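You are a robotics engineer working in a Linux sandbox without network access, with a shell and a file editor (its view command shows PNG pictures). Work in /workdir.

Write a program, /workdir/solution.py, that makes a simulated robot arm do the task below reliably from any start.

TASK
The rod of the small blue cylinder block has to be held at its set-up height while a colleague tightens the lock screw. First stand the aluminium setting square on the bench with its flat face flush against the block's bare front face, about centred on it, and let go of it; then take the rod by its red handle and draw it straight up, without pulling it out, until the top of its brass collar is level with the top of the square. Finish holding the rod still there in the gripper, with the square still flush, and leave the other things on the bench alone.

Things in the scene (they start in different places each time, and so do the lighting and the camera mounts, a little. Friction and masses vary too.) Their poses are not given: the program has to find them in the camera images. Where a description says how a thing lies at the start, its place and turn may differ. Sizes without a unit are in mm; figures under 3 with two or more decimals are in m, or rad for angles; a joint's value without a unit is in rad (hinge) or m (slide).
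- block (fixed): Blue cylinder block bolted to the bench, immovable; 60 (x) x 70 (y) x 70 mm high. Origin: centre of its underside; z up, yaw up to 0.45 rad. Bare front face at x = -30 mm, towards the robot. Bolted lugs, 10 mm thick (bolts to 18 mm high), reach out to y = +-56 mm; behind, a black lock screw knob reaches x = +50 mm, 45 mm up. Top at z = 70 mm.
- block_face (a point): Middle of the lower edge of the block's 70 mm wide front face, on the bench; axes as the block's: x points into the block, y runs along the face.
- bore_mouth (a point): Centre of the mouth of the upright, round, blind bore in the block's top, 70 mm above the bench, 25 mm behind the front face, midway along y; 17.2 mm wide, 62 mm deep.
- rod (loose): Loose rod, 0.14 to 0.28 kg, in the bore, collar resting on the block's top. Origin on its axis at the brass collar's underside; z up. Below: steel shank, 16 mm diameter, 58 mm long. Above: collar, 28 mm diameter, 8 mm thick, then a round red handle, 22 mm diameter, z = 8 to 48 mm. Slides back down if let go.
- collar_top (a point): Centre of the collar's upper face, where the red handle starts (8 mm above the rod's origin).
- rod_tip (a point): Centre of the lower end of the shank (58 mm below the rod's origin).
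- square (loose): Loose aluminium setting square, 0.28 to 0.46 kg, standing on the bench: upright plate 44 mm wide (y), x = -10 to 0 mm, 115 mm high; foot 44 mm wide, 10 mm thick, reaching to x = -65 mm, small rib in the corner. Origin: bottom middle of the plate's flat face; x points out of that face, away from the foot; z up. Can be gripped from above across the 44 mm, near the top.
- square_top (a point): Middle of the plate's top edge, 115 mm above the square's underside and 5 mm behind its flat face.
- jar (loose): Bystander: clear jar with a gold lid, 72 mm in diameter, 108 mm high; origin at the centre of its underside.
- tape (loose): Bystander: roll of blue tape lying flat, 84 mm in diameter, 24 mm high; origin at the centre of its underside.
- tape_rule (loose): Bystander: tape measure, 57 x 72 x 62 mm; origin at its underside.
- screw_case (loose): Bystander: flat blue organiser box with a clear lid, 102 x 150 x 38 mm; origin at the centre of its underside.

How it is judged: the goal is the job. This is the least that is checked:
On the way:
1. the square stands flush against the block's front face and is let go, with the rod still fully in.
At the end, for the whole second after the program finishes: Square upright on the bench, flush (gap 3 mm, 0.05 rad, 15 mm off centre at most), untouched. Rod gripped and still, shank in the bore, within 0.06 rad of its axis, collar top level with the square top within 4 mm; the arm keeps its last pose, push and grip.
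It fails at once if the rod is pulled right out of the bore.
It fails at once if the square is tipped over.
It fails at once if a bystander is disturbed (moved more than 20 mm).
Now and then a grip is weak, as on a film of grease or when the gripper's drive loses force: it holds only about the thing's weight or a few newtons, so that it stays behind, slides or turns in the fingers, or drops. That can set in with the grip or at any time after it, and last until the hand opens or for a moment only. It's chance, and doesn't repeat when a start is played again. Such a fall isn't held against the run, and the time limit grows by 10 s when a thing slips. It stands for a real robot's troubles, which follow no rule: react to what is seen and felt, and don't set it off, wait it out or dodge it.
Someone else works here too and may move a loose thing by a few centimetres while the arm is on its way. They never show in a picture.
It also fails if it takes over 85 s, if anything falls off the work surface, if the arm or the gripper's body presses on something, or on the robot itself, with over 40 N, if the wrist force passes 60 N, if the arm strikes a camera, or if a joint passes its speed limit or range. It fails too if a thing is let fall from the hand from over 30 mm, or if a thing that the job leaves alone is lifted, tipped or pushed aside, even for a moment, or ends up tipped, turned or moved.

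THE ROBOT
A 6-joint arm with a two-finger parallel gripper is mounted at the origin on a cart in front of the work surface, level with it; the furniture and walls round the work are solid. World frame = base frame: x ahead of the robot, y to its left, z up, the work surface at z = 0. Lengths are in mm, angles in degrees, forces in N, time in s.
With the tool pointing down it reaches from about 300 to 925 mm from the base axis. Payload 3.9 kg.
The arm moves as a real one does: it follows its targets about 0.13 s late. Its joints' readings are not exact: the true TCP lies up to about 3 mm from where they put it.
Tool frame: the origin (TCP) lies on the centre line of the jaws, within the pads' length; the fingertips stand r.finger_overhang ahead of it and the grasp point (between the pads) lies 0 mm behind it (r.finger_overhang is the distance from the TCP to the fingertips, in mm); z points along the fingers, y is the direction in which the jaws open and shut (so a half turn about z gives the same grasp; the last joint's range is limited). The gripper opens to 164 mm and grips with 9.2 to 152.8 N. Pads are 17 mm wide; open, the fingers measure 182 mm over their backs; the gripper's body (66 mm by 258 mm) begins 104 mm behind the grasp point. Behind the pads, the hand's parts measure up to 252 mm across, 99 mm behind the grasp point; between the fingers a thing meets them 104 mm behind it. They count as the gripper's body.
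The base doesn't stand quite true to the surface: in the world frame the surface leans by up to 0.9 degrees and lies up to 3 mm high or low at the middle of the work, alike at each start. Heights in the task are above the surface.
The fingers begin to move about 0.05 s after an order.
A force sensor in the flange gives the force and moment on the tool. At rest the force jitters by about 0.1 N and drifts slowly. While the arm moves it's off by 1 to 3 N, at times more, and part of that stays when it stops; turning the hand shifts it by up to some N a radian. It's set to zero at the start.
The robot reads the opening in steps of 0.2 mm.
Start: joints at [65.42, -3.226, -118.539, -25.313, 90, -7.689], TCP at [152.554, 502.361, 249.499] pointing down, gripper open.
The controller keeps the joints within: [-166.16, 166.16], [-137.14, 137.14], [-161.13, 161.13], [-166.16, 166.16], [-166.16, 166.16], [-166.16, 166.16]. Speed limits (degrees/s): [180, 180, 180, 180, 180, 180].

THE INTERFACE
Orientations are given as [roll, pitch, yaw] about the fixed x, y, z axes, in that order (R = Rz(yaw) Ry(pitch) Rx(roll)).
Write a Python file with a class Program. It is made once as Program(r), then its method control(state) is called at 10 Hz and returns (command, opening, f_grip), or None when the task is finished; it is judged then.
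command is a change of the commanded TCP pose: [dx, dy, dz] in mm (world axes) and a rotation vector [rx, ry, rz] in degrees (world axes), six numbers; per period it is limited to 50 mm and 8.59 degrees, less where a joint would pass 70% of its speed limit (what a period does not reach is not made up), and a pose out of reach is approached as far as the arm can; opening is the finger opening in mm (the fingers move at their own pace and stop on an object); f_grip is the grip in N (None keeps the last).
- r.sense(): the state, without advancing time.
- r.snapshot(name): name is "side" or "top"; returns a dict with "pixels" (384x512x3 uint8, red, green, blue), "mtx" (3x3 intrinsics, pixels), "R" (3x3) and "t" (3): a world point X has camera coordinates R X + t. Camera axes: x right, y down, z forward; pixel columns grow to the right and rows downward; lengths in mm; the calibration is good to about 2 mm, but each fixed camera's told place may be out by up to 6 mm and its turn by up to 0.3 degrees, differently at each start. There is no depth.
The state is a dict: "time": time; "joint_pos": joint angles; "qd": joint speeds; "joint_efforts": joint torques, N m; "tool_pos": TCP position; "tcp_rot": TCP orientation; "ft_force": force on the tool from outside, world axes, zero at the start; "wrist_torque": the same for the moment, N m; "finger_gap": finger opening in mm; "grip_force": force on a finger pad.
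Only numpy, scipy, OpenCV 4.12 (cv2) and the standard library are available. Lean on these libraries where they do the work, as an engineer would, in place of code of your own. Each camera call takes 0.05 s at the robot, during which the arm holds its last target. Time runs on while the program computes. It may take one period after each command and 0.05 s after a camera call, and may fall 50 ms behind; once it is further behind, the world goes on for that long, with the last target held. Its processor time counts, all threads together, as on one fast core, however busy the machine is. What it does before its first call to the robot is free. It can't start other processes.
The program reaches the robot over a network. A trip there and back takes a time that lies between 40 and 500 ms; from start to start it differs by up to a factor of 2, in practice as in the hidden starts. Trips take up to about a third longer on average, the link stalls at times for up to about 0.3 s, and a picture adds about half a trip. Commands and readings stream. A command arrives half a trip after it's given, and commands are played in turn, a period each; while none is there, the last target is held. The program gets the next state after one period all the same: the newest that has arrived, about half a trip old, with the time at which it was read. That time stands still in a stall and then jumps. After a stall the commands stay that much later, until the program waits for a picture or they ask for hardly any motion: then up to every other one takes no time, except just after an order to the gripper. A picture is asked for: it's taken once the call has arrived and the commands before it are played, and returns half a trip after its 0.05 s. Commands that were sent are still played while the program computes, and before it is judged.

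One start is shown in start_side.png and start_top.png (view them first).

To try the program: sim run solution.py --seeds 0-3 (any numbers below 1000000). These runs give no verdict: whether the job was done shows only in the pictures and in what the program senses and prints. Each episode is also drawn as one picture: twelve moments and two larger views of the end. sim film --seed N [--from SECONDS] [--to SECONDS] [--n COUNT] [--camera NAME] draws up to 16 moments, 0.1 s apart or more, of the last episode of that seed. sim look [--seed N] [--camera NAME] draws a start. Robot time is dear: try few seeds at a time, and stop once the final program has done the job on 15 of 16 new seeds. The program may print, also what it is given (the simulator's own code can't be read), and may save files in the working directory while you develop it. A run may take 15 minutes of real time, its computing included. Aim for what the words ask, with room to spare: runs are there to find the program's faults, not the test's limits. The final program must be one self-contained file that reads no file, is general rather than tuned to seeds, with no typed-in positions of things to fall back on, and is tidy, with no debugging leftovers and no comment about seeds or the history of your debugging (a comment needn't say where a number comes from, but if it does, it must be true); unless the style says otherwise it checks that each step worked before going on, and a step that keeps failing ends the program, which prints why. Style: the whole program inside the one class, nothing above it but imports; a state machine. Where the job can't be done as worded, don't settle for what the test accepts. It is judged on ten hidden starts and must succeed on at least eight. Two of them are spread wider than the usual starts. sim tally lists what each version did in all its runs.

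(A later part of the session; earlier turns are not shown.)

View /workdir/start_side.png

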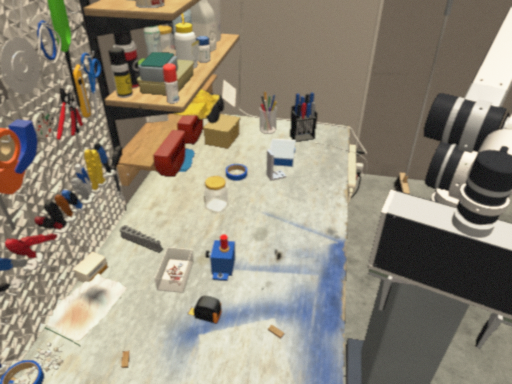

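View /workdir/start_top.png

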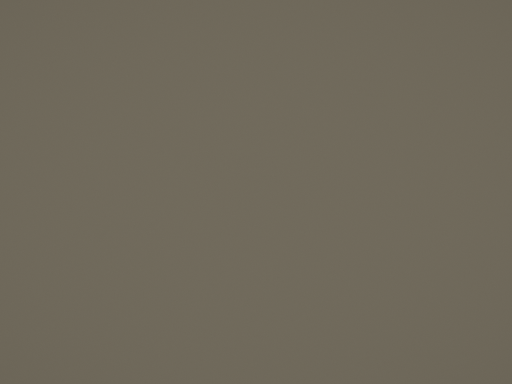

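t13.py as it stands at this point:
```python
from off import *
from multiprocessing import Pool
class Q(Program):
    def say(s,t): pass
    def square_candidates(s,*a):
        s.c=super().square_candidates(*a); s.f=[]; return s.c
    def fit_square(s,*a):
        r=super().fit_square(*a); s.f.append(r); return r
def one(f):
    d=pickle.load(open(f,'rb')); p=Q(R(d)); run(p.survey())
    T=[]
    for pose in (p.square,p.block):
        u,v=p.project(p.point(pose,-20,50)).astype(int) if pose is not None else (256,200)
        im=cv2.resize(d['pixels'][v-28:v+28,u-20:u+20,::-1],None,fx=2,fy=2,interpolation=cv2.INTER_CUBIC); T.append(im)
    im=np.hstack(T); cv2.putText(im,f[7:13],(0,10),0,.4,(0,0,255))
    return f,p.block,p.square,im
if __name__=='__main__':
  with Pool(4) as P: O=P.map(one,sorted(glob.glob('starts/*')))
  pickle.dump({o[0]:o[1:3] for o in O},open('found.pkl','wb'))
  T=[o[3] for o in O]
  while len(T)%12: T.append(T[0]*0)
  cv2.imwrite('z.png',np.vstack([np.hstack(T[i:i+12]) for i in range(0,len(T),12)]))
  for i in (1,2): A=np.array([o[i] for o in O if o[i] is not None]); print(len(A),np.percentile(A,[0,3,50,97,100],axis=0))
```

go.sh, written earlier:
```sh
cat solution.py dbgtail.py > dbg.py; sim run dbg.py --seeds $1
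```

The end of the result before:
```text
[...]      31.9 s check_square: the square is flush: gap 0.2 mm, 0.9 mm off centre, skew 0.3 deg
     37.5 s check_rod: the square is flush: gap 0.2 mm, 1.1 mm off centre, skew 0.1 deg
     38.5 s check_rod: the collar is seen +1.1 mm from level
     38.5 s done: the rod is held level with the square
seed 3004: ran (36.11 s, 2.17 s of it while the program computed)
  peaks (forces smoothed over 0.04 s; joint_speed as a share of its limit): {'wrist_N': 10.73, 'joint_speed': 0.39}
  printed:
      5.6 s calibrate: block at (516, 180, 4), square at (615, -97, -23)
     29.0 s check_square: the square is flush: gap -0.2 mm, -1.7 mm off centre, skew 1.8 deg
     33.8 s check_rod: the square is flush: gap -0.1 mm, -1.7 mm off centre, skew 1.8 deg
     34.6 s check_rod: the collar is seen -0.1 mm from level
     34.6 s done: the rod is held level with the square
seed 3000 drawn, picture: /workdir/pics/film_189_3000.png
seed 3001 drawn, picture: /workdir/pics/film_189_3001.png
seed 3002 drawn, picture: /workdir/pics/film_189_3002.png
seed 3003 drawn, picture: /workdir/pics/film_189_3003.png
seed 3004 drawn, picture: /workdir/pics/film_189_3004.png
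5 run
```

```bash
cd /workdir && sim run solution.py --seeds 3005-3010
```

```bash
cd /workdir && cat > t23.py <<'E'
from t13 import *
def one(f):
    log,sh,k=pickle.load(open(f,'rb'))
    S=[x for x in sh if x[0]=='check_square']
    if not S: return None
    p=Q(R(sh[0][2])); run(p.survey()); p.__dict__.update(k)
    _,st,d=S[0]; p.now=st
    L=[l for l in log if l[0]=='release_square' and l[1]['time']<st['time'] and l[1]['finger_gap']<46][-1]
    q,_=p.fit_square(p.linear(d['pixels']),p.frame,p.before_face(0)); h=L[1]['tcp_rot'][2]
    return p.block[2],h-p.block[2],q[2]-h,q[2]-p.block[2]
with Pool(4) as P: O=np.array([o for o in P.map(one,sorted(glob.glob('logs/*')+glob.glob('old/*'))) if o])
print('block yaw, hand-block, seen-hand, seen-block'); print(O[O[:,0].argsort()]); print(O.mean(0),O.std(0))
E
OMP_NUM_THREADS=1 python3 t23.py
```

```text
seed 3005: ran (40.9 s, 3.12 s of it while the program computed)
  peaks (forces smoothed over 0.04 s; joint_speed as a share of its limit): {'wrist_N': 9.77, 'joint_speed': 0.37}; upsets: ['square was moved 35 mm at 4.6 s']
  printed:
      5.6 s calibrate: block at (592, -52, 11), square at (683, 249, -2)
     33.1 s check_square: the square is flush: gap -0.5 mm, 0.4 mm off centre, skew 1.0 deg
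     38.4 s check_rod: the square is flush: gap -0.5 mm, 0.3 mm off centre, skew 1.0 deg
     39.3 s check_rod: the collar is seen +1.3 mm from level
     39.3 s done: the rod is held level with the square
seed 3006: ran (39.64 s, 3.08 s of it while the program computed)
  peaks (forces smoothed over 0.04 s; joint_speed as a share of its limit): {'wrist_N': 9.54, 'joint_speed': 0.38}; upsets: ['square was moved 27 mm at 4.4 s']
  printed:
      5.4 s calibrate: block at (528, -251, -8), square at (627, 164, 7)
     32.0 s check_square: the square is flush: gap 1.2 mm, -0.4 mm off centre, skew 0.6 deg
     37.3 s check_rod: the square is flush: gap 1.1 mm, 0.2 mm off centre, skew 0.5 deg
     38.1 s check_rod: the collar is seen +0.5 mm from level
     38.1 s done: the rod is held level with the square
seed 3007: ran (42.01 s, 2.94 s of it while the program computed)
  peaks (forces smoothed over 0.04 s; joint_speed as a share of its limit): {'wrist_N': 10.08, 'joint_speed': 0.39}; upsets: ['square was moved 22 mm at 4.3 s']
  printed:
      5.3 s calibrate: block at (590, -177, 7), square at (526, 170, -32)
     33.6 s check_square: the square is flush: gap 0.3 mm, -1.8 mm off centre, skew 2.9 deg
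     39.6 s check_rod: the square is flush: gap 0.4 mm, -1.7 mm off centre, skew 3.0 deg
     40.5 s check_rod: the collar is seen +0.4 mm from level
     40.5 s done: the rod is held level with the square
seed 3008: ran (51.78 s, 2.83 s of it while the program computed)
  peaks (forces smoothed over 0.04 s; joint_speed as a share of its limit): {'wrist_N': 10.47, 'joint_speed': 0.4}; upsets: ['square was moved 26 mm at 4.9 s']
  printed:
      6.1 s calibrate: block at (532, 320, 13), square at (588, -88, -1)
     35.3 s check_square: the square is flush: gap -0.4 mm, -2.3 mm off centre, skew 1.0 deg
     40.9 s check_rod: the square is flush: gap -0.4 mm, -2.2 mm off centre, skew 1.1 deg
     41.9 s check_rod: the collar is seen -36.2 mm from level
     41.9 s check_rod: the rod has slipped
     49.2 s check_rod: the square is flush: gap -0.4 mm, -2.3 mm off centre, skew 1.0 deg
     50.1 s check_rod: the collar is seen -0.4 mm from level
     50.1 s done: the rod is held level with the square
seed 3009: ran (43.49 s, 3.32 s of it while the program computed)
  peaks (forces smoothed over 0.04 s; joint_speed as a share of its limit): {'wrist_N': 11.62, 'joint_speed': 0.39}; upsets: ['square was moved 21 mm at 4.8 s']
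  printed:
      6.2 s calibrate: block at (545, 161, -24), square at (468, -224, -4)
     35.5 s check_square: the square is flush: gap 1.2 mm, -1.6 mm off centre, skew 1.4 deg
     41.0 s check_rod: the square is flush: gap 0.8 mm, -1.5 mm off centre, skew 1.0 deg
     41.9 s check_rod: the collar is seen -2.2 mm from level
     41.9 s done: the rod is held level with the square
seed 3010: ran (36.91 s, 2.8 s of it while the program computed)
  peaks (forces smoothed over 0.04 s; joint_speed as a share of its limit): {'wrist_N': 9.87, 'joint_speed': 0.36}; upsets: ['square was moved 18 mm at 4.2 s']
  printed:
      5.4 s calibrate: block at (630, -217, -21), square at (600, 59, 9)
     29.3 s check_square: the square is flush: gap 0.9 mm, -1.2 mm off centre, skew 1.0 deg
     34.5 s check_rod: the square is flush: gap 0.5 mm, -0.8 mm off centre, skew -0.1 deg
     35.4 s check_rod: the collar is seen +0.2 mm from level
     35.4 s done: the rod is held level with the square
seed 3005 drawn, picture: /workdir/pics/film_195_3005.png
seed 3006 drawn, picture: /workdir/pics/film_195_3006.png
seed 3007 drawn, picture: /workdir/pics/film_195_3007.png
seed 3008 drawn, picture: /workdir/pics/film_195_3008.png
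seed 3009 drawn, picture: /workdir/pics/film_195_3009.png
seed 3010 drawn, picture: /workdir/pics/film_195_3010.png
6 run
```

```text
block yaw, hand-block, seen-hand, seen-block
[[-25.21  -0.42   1.34   0.92]
 [-24.37   0.38   1.25   1.63]
 [-24.19  -0.13   1.33   1.2 ]
 [-22.75  -2.1    3.12   1.02]
 [-21.96   0.19   1.98   2.17]
 [-20.21   0.34   0.84   1.18]
 [-18.59  -4.81   5.63   0.82]
 [-17.24   0.2   -0.25  -0.05]
 [-14.92  -0.37   1.13   0.76]
 [-13.09   0.76   0.23   0.99]
 [-11.09  -0.32   1.46   1.13]
 [-10.98   2.46  -2.16   0.29]
 [ -8.25   0.62  -0.15   0.47]
 [ -7.4   -0.5    1.23   0.72]
 [ -7.26   0.98  -0.47   0.52]
 [ -0.32   1.97  -0.18   1.8 ]
 [  3.49  -0.27  -1.11  -1.38]
 [  4.29  -0.35  -1.36  -1.71]
 [  7.23   1.36   0.63   1.99]
 [ 13.61  -0.95   1.86   0.9 ]
 [ 13.77  -0.06   0.56   0.49]
 [ 18.4    1.24  -0.44   0.8 ]
 [ 18.59  -0.49   0.72   0.24]
 [ 19.55   0.61   0.19   0.81]
 [ 22.62   1.04   0.77   1.82]]
[-5.05  0.05  0.73  0.78] [15.59  1.36  1.5   0.87]
```

```bash
cd /workdir && mv logs/* old/; sh go.sh 3007; cat lg.py; ls -lt --time-style=full-iso old | head -40; OMP_NUM_THREADS=1 python3 - <<'E'
from t13 import *
for f in glob.glob('logs/*'):
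    log,sh,k=pickle.load(open(f,'rb')); print(k['block'])
    L=[l for l in log if l[0] in('seat_square','release_square')]; z=L[22][1]
    a=np.radians(k['block'][2]); ah=np.array([np.cos(a),np.sin(a),0])
    for l in L[30:]:
        s=l[1]; print(l[0][:4],'%.1f'%s['time'],'yaw %.2f cmd %.2f'%(s['tcp_rot'][2],l[3]),'x %.2f z %.2f'%(s['tool_pos']@ah,s['tool_pos'][2]),'push %.1f fz %.1f'%((z['ft_force']-s['ft_force'])@ah,(s['ft_force']-z['ft_force'])[2]),'Mz %.0f'%(1000*(s['wrist_torque']-z['wrist_torque'])[2]),s['finger_gap'])
E
```

```text
seed 3007: ran (40.49 s, 2.9 s of it while the program computed)
  peaks (forces smoothed over 0.04 s; joint_speed as a share of its limit): {'wrist_N': 10.09, 'joint_speed': 0.39}; upsets: ['square was moved 22 mm at 4.3 s']
  printed:
       fit calibrate [525.7 170.2 -31.6] 0.66
       fit calibrate [569.5 134.2 -80.6] 0.13
       fit calibrate [528.6 205.2  24.5] 0.21
      5.3 s calibrate: block at (590, -177, 7), square at (526, 170, -32)
    log 387706
       fit inspect_hold [-0.5  2.7  0.3] 0.69
     33.0 s check_square: the square is flush: gap 0.9 mm, -1.4 mm off centre, skew 2.7 deg
     38.1 s check_rod: the square is flush: gap 0.9 mm, -0.9 mm off centre, skew 1.7 deg
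     39.0 s check_rod: the collar is seen +0.5 mm from level
     39.0 s done: the rod is held level with the square
    log 387706
seed 3007 drawn, picture: /workdir/pics/film_196_3007.png
1 run
import pickle,sys,numpy as np
np.set_printoptions(precision=2,suppress=True,linewidth=220,floatmode='fixed')
log,sh,k=pickle.load(open('logs/%s.pkl'%sys.argv[1],'rb'))
for n,st,p,yaw,op,f in log:
    if float(sys.argv[2])<=st['time']<=float(sys.argv[3]):
        print(n[:7],'%.2f'%st['time'],p,st['tool_pos']-p,'%.2f %.2f'%(yaw,st['tcp_rot'][2]-yaw),st['ft_force'],st['wrist_torque']*10,'%.1f %.0f'%(st['finger_gap'],st['grip_force']))
total 124828
-rw-r--r-- 1 agent agent 7345167 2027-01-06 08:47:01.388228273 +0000 385309.pkl
-rw-r--r-- 1 agent agent 3591633 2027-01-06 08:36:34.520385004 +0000 399600.pkl
-rw-r--r-- 1 agent agent 4338633 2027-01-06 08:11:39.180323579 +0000 395600.pkl
-rw-r--r-- 1 agent agent 4319212 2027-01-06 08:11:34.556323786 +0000 403988.pkl
-rw-r--r-- 1 agent agent 6753590 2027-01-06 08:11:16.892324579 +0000 406083.pkl
-rw-r--r-- 1 agent agent 1204418 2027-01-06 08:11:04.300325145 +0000 399972.pkl
-rw-r--r-- 1 agent agent 4302847 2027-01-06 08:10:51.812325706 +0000 396066.pkl
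-rw-r--r-- 1 agent agent 4334597 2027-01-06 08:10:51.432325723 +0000 382810.pkl
-rw-r--r-- 1 agent agent 4320051 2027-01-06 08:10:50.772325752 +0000 411447.pkl
-rw-r--r-- 1 agent agent 4335812 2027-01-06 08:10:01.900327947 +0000 381653.pkl
-rw-r--r-- 1 agent agent 6134455 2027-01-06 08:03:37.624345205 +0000 409731.pkl
-rw-r--r-- 1 agent agent 6089996 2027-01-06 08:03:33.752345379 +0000 409603.pkl
-rw-r--r-- 1 agent agent 4887437 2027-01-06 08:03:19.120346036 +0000 385283.pkl
-rw-r--r-- 1 agent agent 4882269 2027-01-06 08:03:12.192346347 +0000 408072.pkl
-rw-r--r-- 1 agent agent 4910102 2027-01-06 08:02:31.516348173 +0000 389834.pkl
-rw-r--r-- 1 agent agent 4905196 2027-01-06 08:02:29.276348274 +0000 380493.pkl
-rw-r--r-- 1 agent agent 4892747 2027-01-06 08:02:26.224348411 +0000 402848.pkl
-rw-r--r-- 1 agent agent 4907191 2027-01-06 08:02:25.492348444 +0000 398296.pkl
-rw-r--r-- 1 agent agent 4309438 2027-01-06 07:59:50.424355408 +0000 392962.pkl
-rw-r--r-- 1 agent agent 4312897 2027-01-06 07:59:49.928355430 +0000 402908.pkl
-rw-r--r-- 1 agent agent 4297301 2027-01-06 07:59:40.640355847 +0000 377874.pkl
-rw-r--r-- 1 agent agent 4286555 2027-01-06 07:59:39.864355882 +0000 376609.pkl
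-rw-r--r-- 1 agent agent 6154842 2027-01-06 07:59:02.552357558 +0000 374848.pkl
-rw-r--r-- 1 agent agent 4944113 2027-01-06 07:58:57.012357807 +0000 382786.pkl
-rw-r--r-- 1 agent agent 4312445 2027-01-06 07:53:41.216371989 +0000 404773.pkl
-rw-r--r-- 1 agent agent 4350125 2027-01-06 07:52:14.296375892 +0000 397897.pkl
-rw-r--r-- 1 agent agent 4342636 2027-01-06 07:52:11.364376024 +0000 392820.pkl
[ 590.79 -179.64    7.17]
seat 23.9 yaw 7.16 cmd 7.17 x 525.68 z 95.60 push -0.3 fz 0.2 Mz 0 43.183
seat 24.0 yaw 7.16 cmd 7.17 x 525.67 z 95.47 push -0.3 fz 0.1 Mz -14 43.183
seat 24.1 yaw 7.16 cmd 7.17 x 525.70 z 95.31 push -0.3 fz 0.2 Mz 1 43.183
seat 24.2 yaw 7.16 cmd 7.17 x 525.69 z 95.11 push -0.4 fz 0.1 Mz 2 43.183
seat 24.3 yaw 7.17 cmd 7.17 x 525.71 z 94.80 push -0.6 fz 0.2 Mz -7 43.183
seat 24.4 yaw 7.16 cmd 7.17 x 525.69 z 94.53 push -0.9 fz 0.5 Mz 1 43.183
seat 24.5 yaw 7.16 cmd 7.17 x 525.69 z 94.39 push -0.6 fz 0.8 Mz 8 43.183
seat 24.6 yaw 7.16 cmd 7.17 x 525.70 z 94.41 push -1.1 fz 0.7 Mz 2 43.183
seat 24.7 yaw 7.16 cmd 7.17 x 525.74 z 94.39 push -0.9 fz 0.5 Mz 4 43.183
seat 24.8 yaw 7.16 cmd 7.17 x 525.74 z 94.19 push -1.1 fz 0.6 Mz 5 43.183
seat 24.9 yaw 7.16 cmd 7.17 x 525.79 z 93.77 push -0.8 fz 0.4 Mz 3 43.183
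seat 25.0 yaw 7.16 cmd 7.17 x 526.41 z 94.00 push -1.1 fz 0.6 Mz 7 43.183
seat 25.1 yaw 7.16 cmd 7.17 x 526.64 z 94.16 push -1.1 fz 0.5 Mz 10 43.183
seat 25.2 yaw 7.17 cmd 7.17 x 526.80 z 94.27 push -0.8 fz 0.3 Mz 6 43.183
seat 25.3 yaw 7.17 cmd 7.17 x 526.91 z 94.32 push -0.8 fz 0.5 Mz 0 43.183
seat 25.4 yaw 7.16 cmd 7.17 x 527.13 z 94.37 push -0.7 fz 0.4 Mz 4 43.183
seat 25.5 yaw 7.16 cmd 7.17 x 527.59 z 94.40 push -0.7 fz 0.6 Mz -4 43.183
seat 25.6 yaw 7.17 cmd 7.17 x 527.83 z 94.37 push -0.3 fz 0.5 Mz 1 43.183
seat 25.7 yaw 7.16 cmd 7.17 x 528.01 z 94.38 push -0.2 fz 0.7 Mz 6 43.183
seat 25.8 yaw 7.17 cmd 7.17 x 528.17 z 94.37 push -0.6 fz 0.6 Mz 1 43.183
seat 25.9 yaw 7.16 cmd 7.17 x 528.42 z 94.36 push -0.7 fz 0.8 Mz -4 43.183
seat 26.0 yaw 7.17 cmd 7.17 x 528.83 z 94.40 push -0.2 fz 0.3 Mz -5 43.183
seat 26.1 yaw 7.17 cmd 7.17 x 529.06 z 94.38 push -0.2 fz 0.1 Mz -2 43.183
seat 26.2 yaw 7.16 cmd 7.17 x 529.23 z 94.38 push -0.2 fz 0.1 Mz -1 43.183
seat 26.3 yaw 7.16 cmd 7.17 x 529.43 z 94.40 push 0.1 fz 0.2 Mz 5 43.183
seat 26.4 yaw 7.16 cmd 7.17 x 529.74 z 94.39 push 0.0 fz 0.2 Mz -0 43.183
seat 26.5 yaw 7.16 cmd 7.17 x 530.02 z 94.39 push -0.1 fz 0.3 Mz -1 43.183
seat 26.6 yaw 7.15 cmd 7.17 x 530.14 z 94.26 push 1.2 fz 0.3 Mz -17 43.183
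seat 26.7 yaw 7.15 cmd 7.17 x 530.18 z 94.16 push 2.2 fz 0.8 Mz -55 43.183
seat 26.8 yaw 7.14 cmd 7.17 x 530.27 z 94.10 push 3.7 fz 0.9 Mz -72 43.183
seat 26.9 yaw 7.15 cmd 7.17 x 530.37 z 93.96 push 5.3 fz 1.4 Mz -111 43.183
seat 27.0 yaw 7.14 cmd 7.17 x 530.39 z 93.85 push 6.5 fz 1.6 Mz -119 43.183
seat 27.1 yaw 7.13 cmd 7.17 x 530.38 z 93.78 push 6.9 fz 1.8 Mz -132 43.183
seat 27.2 yaw 7.13 cmd 6.97 x 530.42 z 93.76 push 6.5 fz 1.7 Mz -137 43.183
seat 27.3 yaw 7.13 cmd 6.77 x 530.44 z 93.76 push 6.7 fz 1.8 Mz -131 43.183
seat 27.4 yaw 7.13 cmd 6.57 x 530.43 z 93.74 push 6.7 fz 2.0 Mz -135 43.183
seat 27.5 yaw 7.13 cmd 6.37 x 530.43 z 93.79 push 6.5 fz 1.8 Mz -135 43.183
seat 27.6 yaw 7.06 cmd 6.17 x 530.41 z 93.74 push 6.3 fz 1.4 Mz -115 43.183
seat 27.7 yaw 6.91 cmd 5.97 x 530.46 z 93.73 push 6.7 fz 1.7 Mz -125 43.183
seat 27.8 yaw 6.71 cmd 5.77 x 530.53 z 93.68 push 6.9 fz 1.8 Mz -99 43.183
seat 27.9 yaw 6.56 cmd 6.56 x 530.56 z 93.67 push 7.1 fz 2.3 Mz -18 43.183
seat 28.0 yaw 6.35 cmd 6.56 x 530.57 z 93.64 push 7.5 fz 2.1 Mz 120 43.183
seat 28.1 yaw 6.16 cmd 6.56 x 530.53 z 93.55 push 8.3 fz 2.1 Mz 145 43.183
seat 28.2 yaw 5.97 cmd 6.56 x 530.51 z 93.52 push 8.9 fz 2.6 Mz 174 43.183
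seat 28.3 yaw 6.05 cmd 6.56 x 530.46 z 93.46 push 6.8 fz 1.9 Mz 137 43.183
rele 28.4 yaw 6.41 cmd 6.56 x 530.48 z 93.52 push 4.5 fz 1.4 Mz 76 43.183
rele 28.5 yaw 6.51 cmd 6.56 x 530.49 z 93.48 push 4.4 fz 1.3 Mz 16 43.183
rele 28.6 yaw 6.54 cmd 6.56 x 530.46 z 93.44 push 4.0 fz 1.3 Mz -17 43.183
rele 28.7 yaw 6.55 cmd 6.56 x 530.50 z 93.51 push 4.0 fz 1.2 Mz -21 43.183
rele 28.8 yaw 6.55 cmd 6.56 x 530.49 z 93.47 push 4.2 fz 1.5 Mz -29 43.183
rele 28.9 yaw 6.56 cmd 6.56 x 530.51 z 93.51 push 4.0 fz 1.1 Mz -28 43.183
rele 29.0 yaw 6.56 cmd 6.56 x 530.47 z 93.46 push 4.1 fz 1.4 Mz -24 43.183
rele 29.1 yaw 6.55 cmd 6.56 x 530.48 z 93.47 push 4.7 fz 1.3 Mz -13 43.183
rele 29.2 yaw 6.56 cmd 6.56 x 530.49 z 93.27 push 5.2 fz 2.2 Mz -23 43.183
rele 29.3 yaw 6.56 cmd 6.56 x 530.44 z 92.94 push 5.2 fz 1.6 Mz -28 43.183
rele 29.4 yaw 6.56 cmd 6.56 x 530.48 z 92.92 push 5.4 fz 2.0 Mz -20 43.183
rele 29.5 yaw 6.56 cmd 6.56 x 530.52 z 92.88 push 5.4 fz 1.8 Mz -27 43.183
rele 29.6 yaw 6.56 cmd 6.56 x 530.48 z 92.79 push 5.0 fz 2.2 Mz -17 43.183
rele 29.7 yaw 6.56 cmd 6.56 x 530.48 z 92.62 push 5.6 fz 2.0 Mz -21 43.183
rele 29.8 yaw 6.55 cmd 6.56 x 530.45 z 92.36 push 5.7 fz 1.6 Mz -28 43.183
rele 29.9 yaw 6.55 cmd 6.56 x 530.48 z 92.35 push 6.4 fz 2.8 Mz -21 43.183
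rele 30.0 yaw 6.56 cmd 6.56 x 530.44 z 92.25 push 7.2 fz 4.3 Mz -33 43.183
rele 30.1 yaw 6.56 cmd 6.56 x 530.49 z 92.29 push 8.9 fz 6.2 Mz -26 43.183
rele 30.2 yaw 6.56 cmd 6.56 x 530.51 z 92.31 push 9.3 fz 7.0 Mz -36 43.183
rele 30.3 yaw 6.56 cmd 6.56 x 530.53 z 92.32 push 9.4 fz 6.6 Mz -23 43.183
rele 30.4 yaw 6.56 cmd 6.56 x 530.52 z 92.30 push 9.3 fz 7.0 Mz -30 43.183
rele 30.5 yaw 6.56 cmd 6.56 x 531.00 z 92.48 push -0.1 fz 3.9 Mz 9 49.259
rele 30.6 yaw 6.59 cmd 6.56 x 531.11 z 92.56 push -0.7 fz 4.4 Mz -2 61.62799999999999
rele 30.7 yaw 6.59 cmd 6.56 x 530.99 z 92.47 push -0.5 fz 4.1 Mz 5 63.797999999999995
rele 30.8 yaw 6.57 cmd 6.56 x 530.94 z 92.64 push -0.5 fz 4.0 Mz 3 64.015
rele 30.9 yaw 6.56 cmd 6.56 x 530.70 z 92.58 push -0.3 fz 3.9 Mz 5 64.015
rele 31.0 yaw 6.56 cmd 6.56 x 530.61 z 93.33 push -0.7 fz 3.6 Mz 3 64.015
rele 31.1 yaw 6.55 cmd 6.56 x 529.63 z 94.93 push -0.2 fz 2.7 Mz -16 64.015
rele 31.2 yaw 6.55 cmd 6.56 x 529.62 z 99.42 push -0.9 fz 3.1 Mz -7 64.015
rele 31.3 yaw 6.55 cmd 6.56 x 529.89 z 106.29 push -0.4 fz 2.7 Mz -7 64.015
rele 31.4 yaw 6.55 cmd 6.56 x 530.09 z 115.22 push -0.2 fz 2.7 Mz -1 64.015
```

```bash
cd /workdir && sim run solution.py --seeds 3011-3015; md5sum solution.py; sim tally | tail -8
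```

```text
seed 3011: ran (39.93 s, 2.65 s of it while the program computed)
  peaks (forces smoothed over 0.04 s; joint_speed as a share of its limit): {'wrist_N': 9.97, 'joint_speed': 0.38}; upsets: ['square was moved 27 mm at 4.6 s']
  printed:
      5.9 s calibrate: block at (573, 97, 1), square at (559, -172, 44)
     32.2 s check_square: the square is flush: gap 0.5 mm, 1.1 mm off centre, skew 0.4 deg
     37.5 s check_rod: the square is flush: gap 0.5 mm, 0.9 mm off centre, skew 0.6 deg
     38.4 s check_rod: the collar is seen +0.5 mm from level
     38.4 s done: the rod is held level with the square
seed 3012: ran (34.3 s, 2.23 s of it while the program computed)
  peaks (forces smoothed over 0.04 s; joint_speed as a share of its limit): {'wrist_N': 9.02, 'joint_speed': 0.37}
  printed:
      5.2 s calibrate: block at (543, -42, -7), square at (609, 132, -19)
     27.1 s check_square: the square is flush: gap 0.6 mm, 0.8 mm off centre, skew 0.0 deg
     32.0 s check_rod: the square is flush: gap 0.7 mm, 0.8 mm off centre, skew 0.1 deg
     32.8 s check_rod: the collar is seen +1.1 mm from level
     32.8 s done: the rod is held level with the square
seed 3013: ran (46.62 s, 2.14 s of it while the program computed)
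  peaks (forces smoothed over 0.04 s; joint_speed as a share of its limit): {'wrist_N': 15.04, 'joint_speed': 0.39}
  printed:
      5.4 s calibrate: block at (432, -147, -17), square at (616, 85, -25)
     18.0 s inspect_hold: the square has shifted in the fingers
     39.1 s check_square: the square is flush: gap 0.8 mm, 0.3 mm off centre, skew -0.7 deg
     44.3 s check_rod: the square is flush: gap 0.8 mm, 0.2 mm off centre, skew -0.6 deg
     45.1 s check_rod: the collar is seen +0.2 mm from level
     45.1 s done: the rod is held level with the square
seed 3014: ran (37.13 s, 2.91 s of it while the program computed)
  peaks (forces smoothed over 0.04 s; joint_speed as a share of its limit): {'wrist_N': 14.29, 'joint_speed': 0.33}; upsets: ['square was moved 22 mm at 3.7 s']
  printed:
      4.9 s calibrate: block at (541, -147, 25), square at (451, 200, 24)
     29.0 s check_square: the square is flush: gap -0.9 mm, -0.6 mm off centre, skew 2.2 deg
     34.9 s check_rod: the square is flush: gap -0.9 mm, -0.5 mm off centre, skew 2.2 deg
     35.6 s check_rod: the collar is seen +0.1 mm from level
     35.6 s done: the rod is held level with the square
seed 3015: ran (55.97 s, 4.35 s of it while the program computed)
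  peaks (forces smoothed over 0.04 s; joint_speed as a share of its limit): {'wrist_N': 9.34, 'joint_speed': 0.36}; upsets: ['square was moved 17 mm at 3.9 s']
  printed:
      5.2 s calibrate: block at (504, -162, -8), square at (472, 165, 9)
     12.5 s grip_square: the square did not come along
     39.6 s check_square: the square is flush: gap 0.9 mm, -0.3 mm off centre, skew 0.9 deg
     45.5 s check_rod: the square is flush: gap 0.9 mm, -0.3 mm off centre, skew 0.8 deg
     46.3 s check_rod: the collar is seen -36.2 mm from level
     46.3 s check_rod: the rod has slipped
     53.7 s check_rod: the square is flush: gap 0.9 mm, -0.6 mm off centre, skew 1.2 deg
     54.5 s check_rod: the collar is seen +0.2 mm from level
     54.5 s done: the rod is held level with the square
seed 3011 drawn, picture: /workdir/pics/film_201_3011.png
seed 3012 drawn, picture: /workdir/pics/film_201_3012.png
seed 3013 drawn, picture: /workdir/pics/film_201_3013.png
seed 3014 drawn, picture: /workdir/pics/film_201_3014.png
seed 3015 drawn, picture: /workdir/pics/film_201_3015.png
5 run
f45f5d3dc5bb80449d1156d29dbb37bb  solution.py
version 12, dbg.py: 8 runs, on seeds 22,100-106; peak wrist force 64 N, highest fall 0 mm, largest shift of a thing to be left alone 0 mm
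version 13, probe.py: 100 runs, on seeds 200-299; peak wrist force 0 N, highest fall 0 mm, largest shift of a thing to be left alone 0 mm
version 14, solution.py: 9 runs, on seeds 106,1000-1007; peak wrist force 19 N, highest fall 0 mm, largest shift of a thing to be left alone 0 mm
version 15, dbg.py: 1 runs, on seeds 1007; peak wrist force 2 N, highest fall 0 mm, largest shift of a thing to be left alone 0 mm
version 16, solution.py: 11 runs, on seeds 1007,2000-2009; peak wrist force 11 N, highest fall 0 mm, largest shift of a thing to be left alone 0 mm
version 17, dbg.py: 1 runs, on seeds 2005; peak wrist force 15 N, highest fall 0 mm, largest shift of a thing to be left alone 0 mm
version 18, solution.py as it stands: 16 runs, on seeds 3000-3015; peak wrist force 15 N, highest fall 0 mm, largest shift of a thing to be left alone 0 mm
version 19, dbg.py: 1 runs, on seeds 3007; peak wrist force 10 N, highest fall 0 mm, largest shift of a thing to be left alone 0 mm
```

View /workdir/pics/film_201_3015.png

```bash
cd /workdir && python3 - <<'E'
import cv2,glob,numpy as np
T=[]
for s in range(3000,3016):
    f=sorted(glob.glob('pics/film_*_%d.png'%s))[0]; im=cv2.imread(f)[675:,600:]
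    b,g,r=[im[...,i].astype(int) for i in range(3)]
    T.append(cv2.putText(cv2.resize(im[150:370,220:420],None,fx=2,fy=2,interpolation=cv2.INTER_CUBIC),str(s),(4,20),0,.7,(0,255,255),2))
cv2.imwrite('z.png',np.vstack([np.hstack(T[i:i+4]) for i in range(0,16,4)]))
E
grep -niE "seed|debug|pickle|open\(['\"]|TODO" solution.py; head -10 solution.py; python3 -m pyflakes solution.py 2>/dev/null
```

View /workdir/z.png

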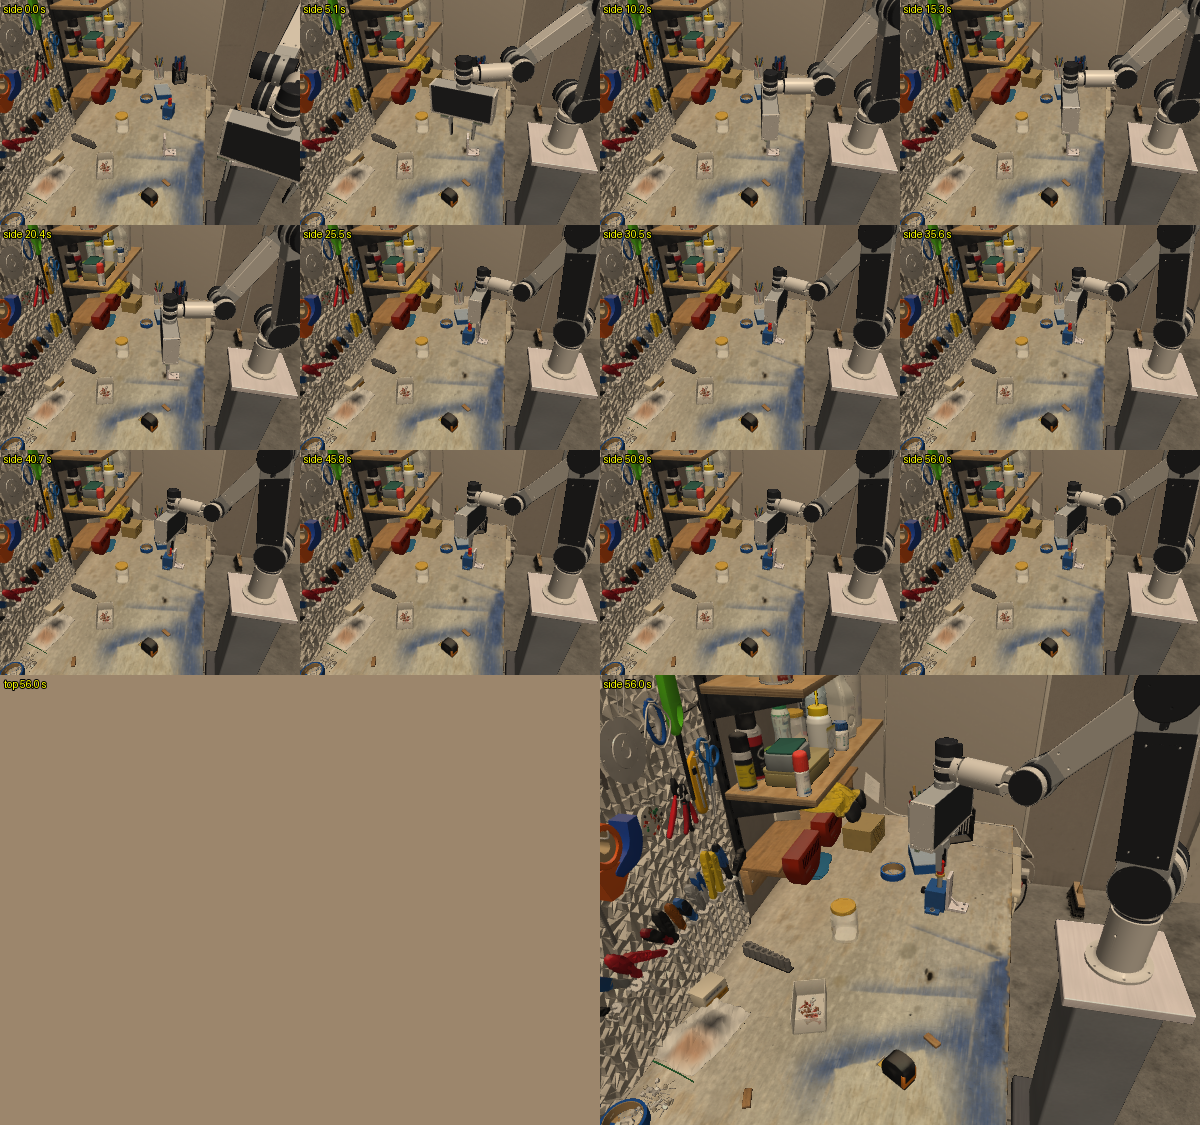

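```text
import cv2
import numpy as np
from scipy import ndimage
from scipy.optimize import least_squares
from scipy.spatial import KDTree
from scipy.spatial.transform import Rotation


class Program:
    """Stands the setting square against the block, then holds the rod at its height.
```

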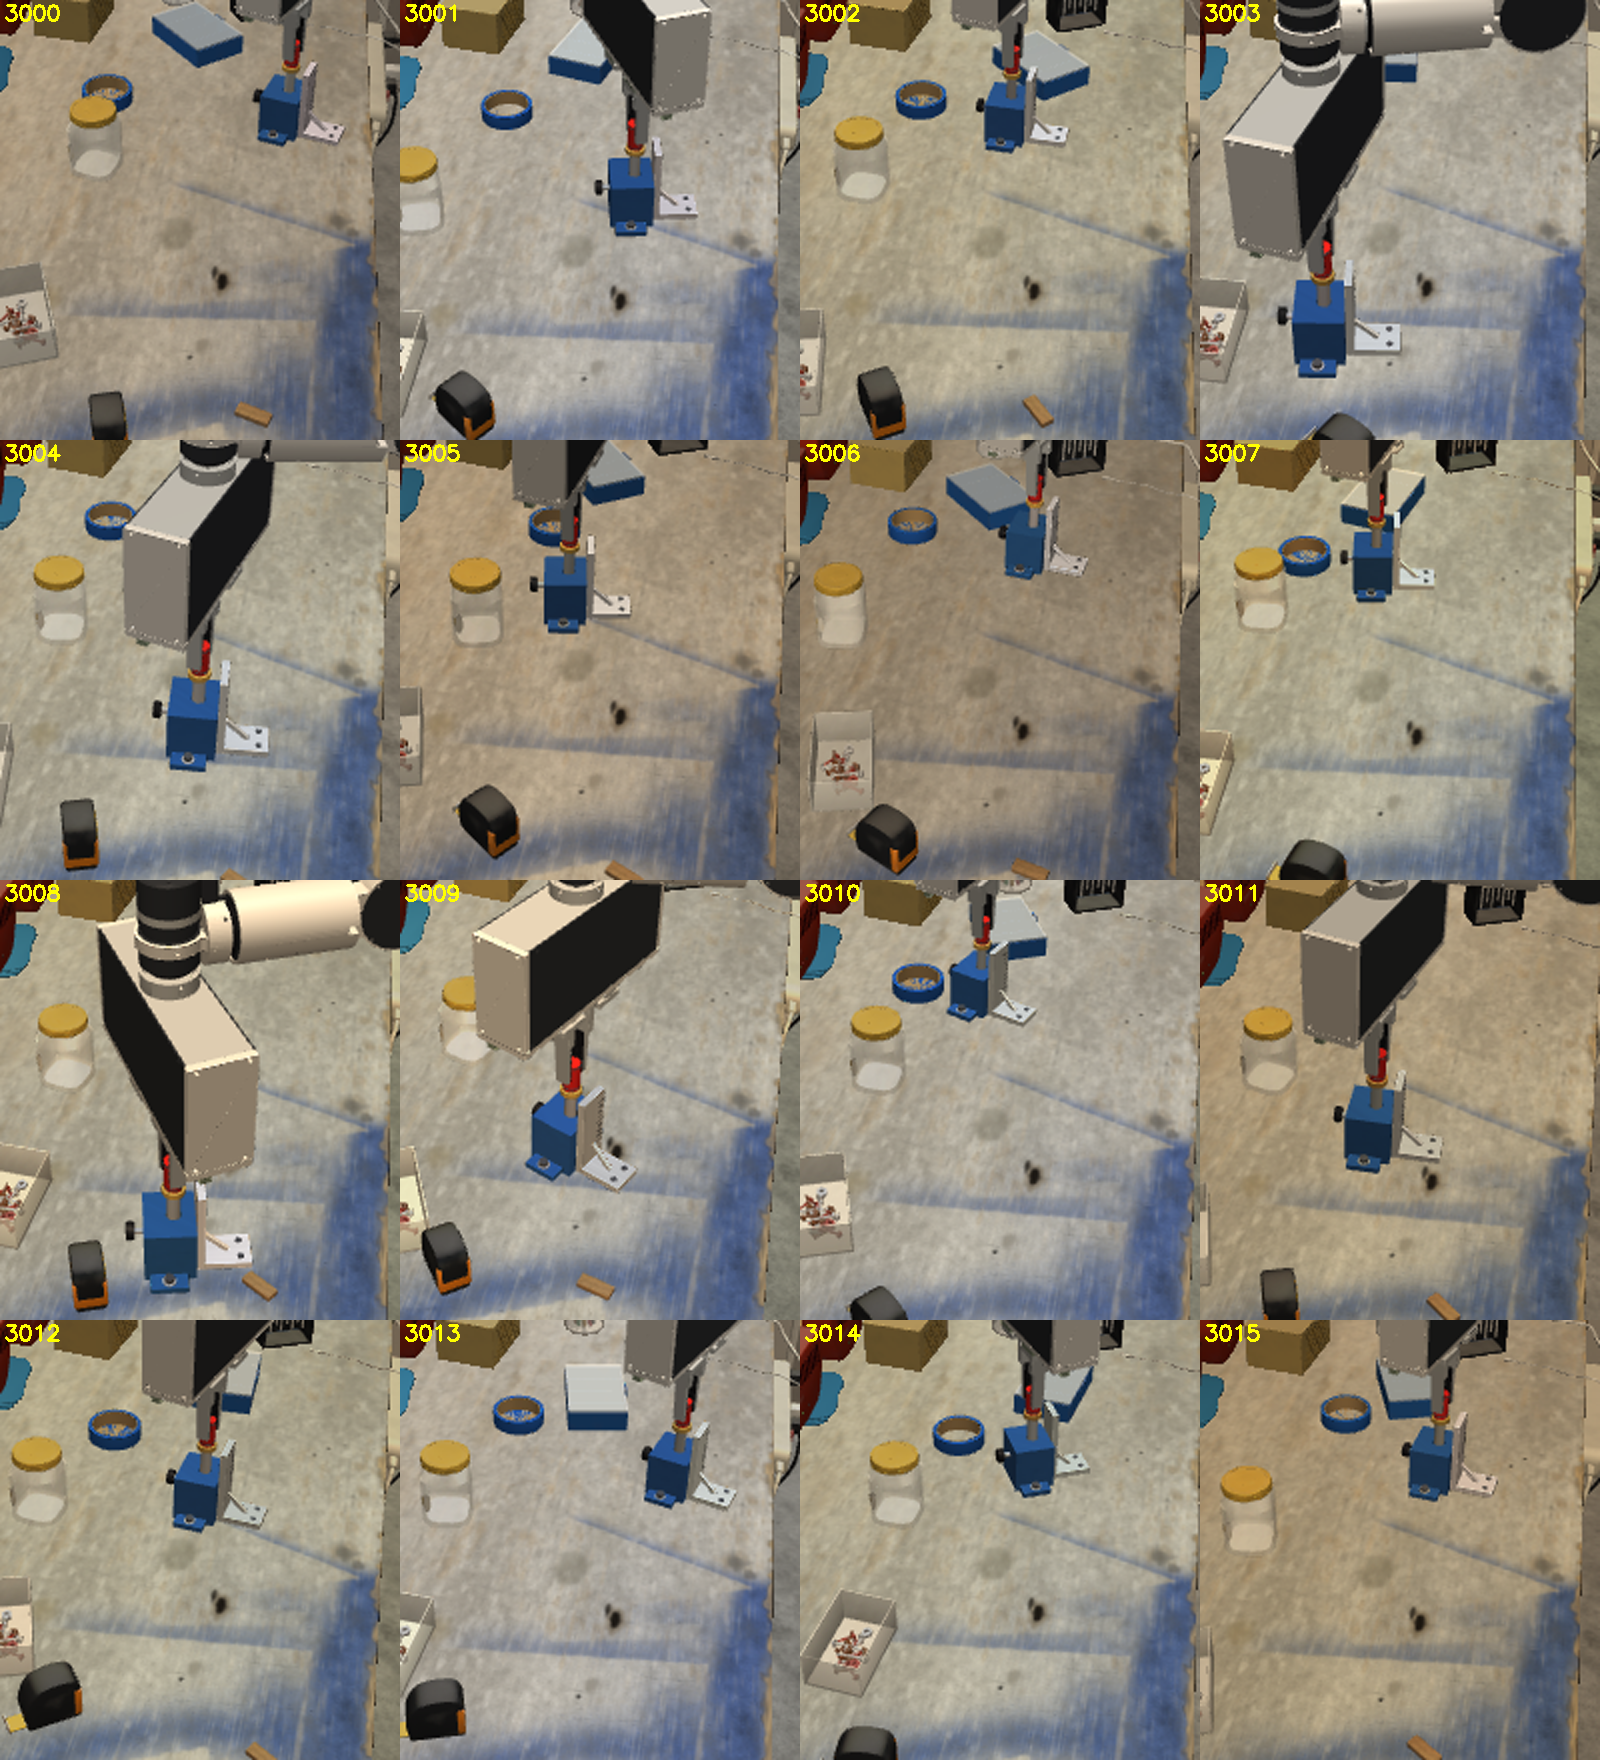

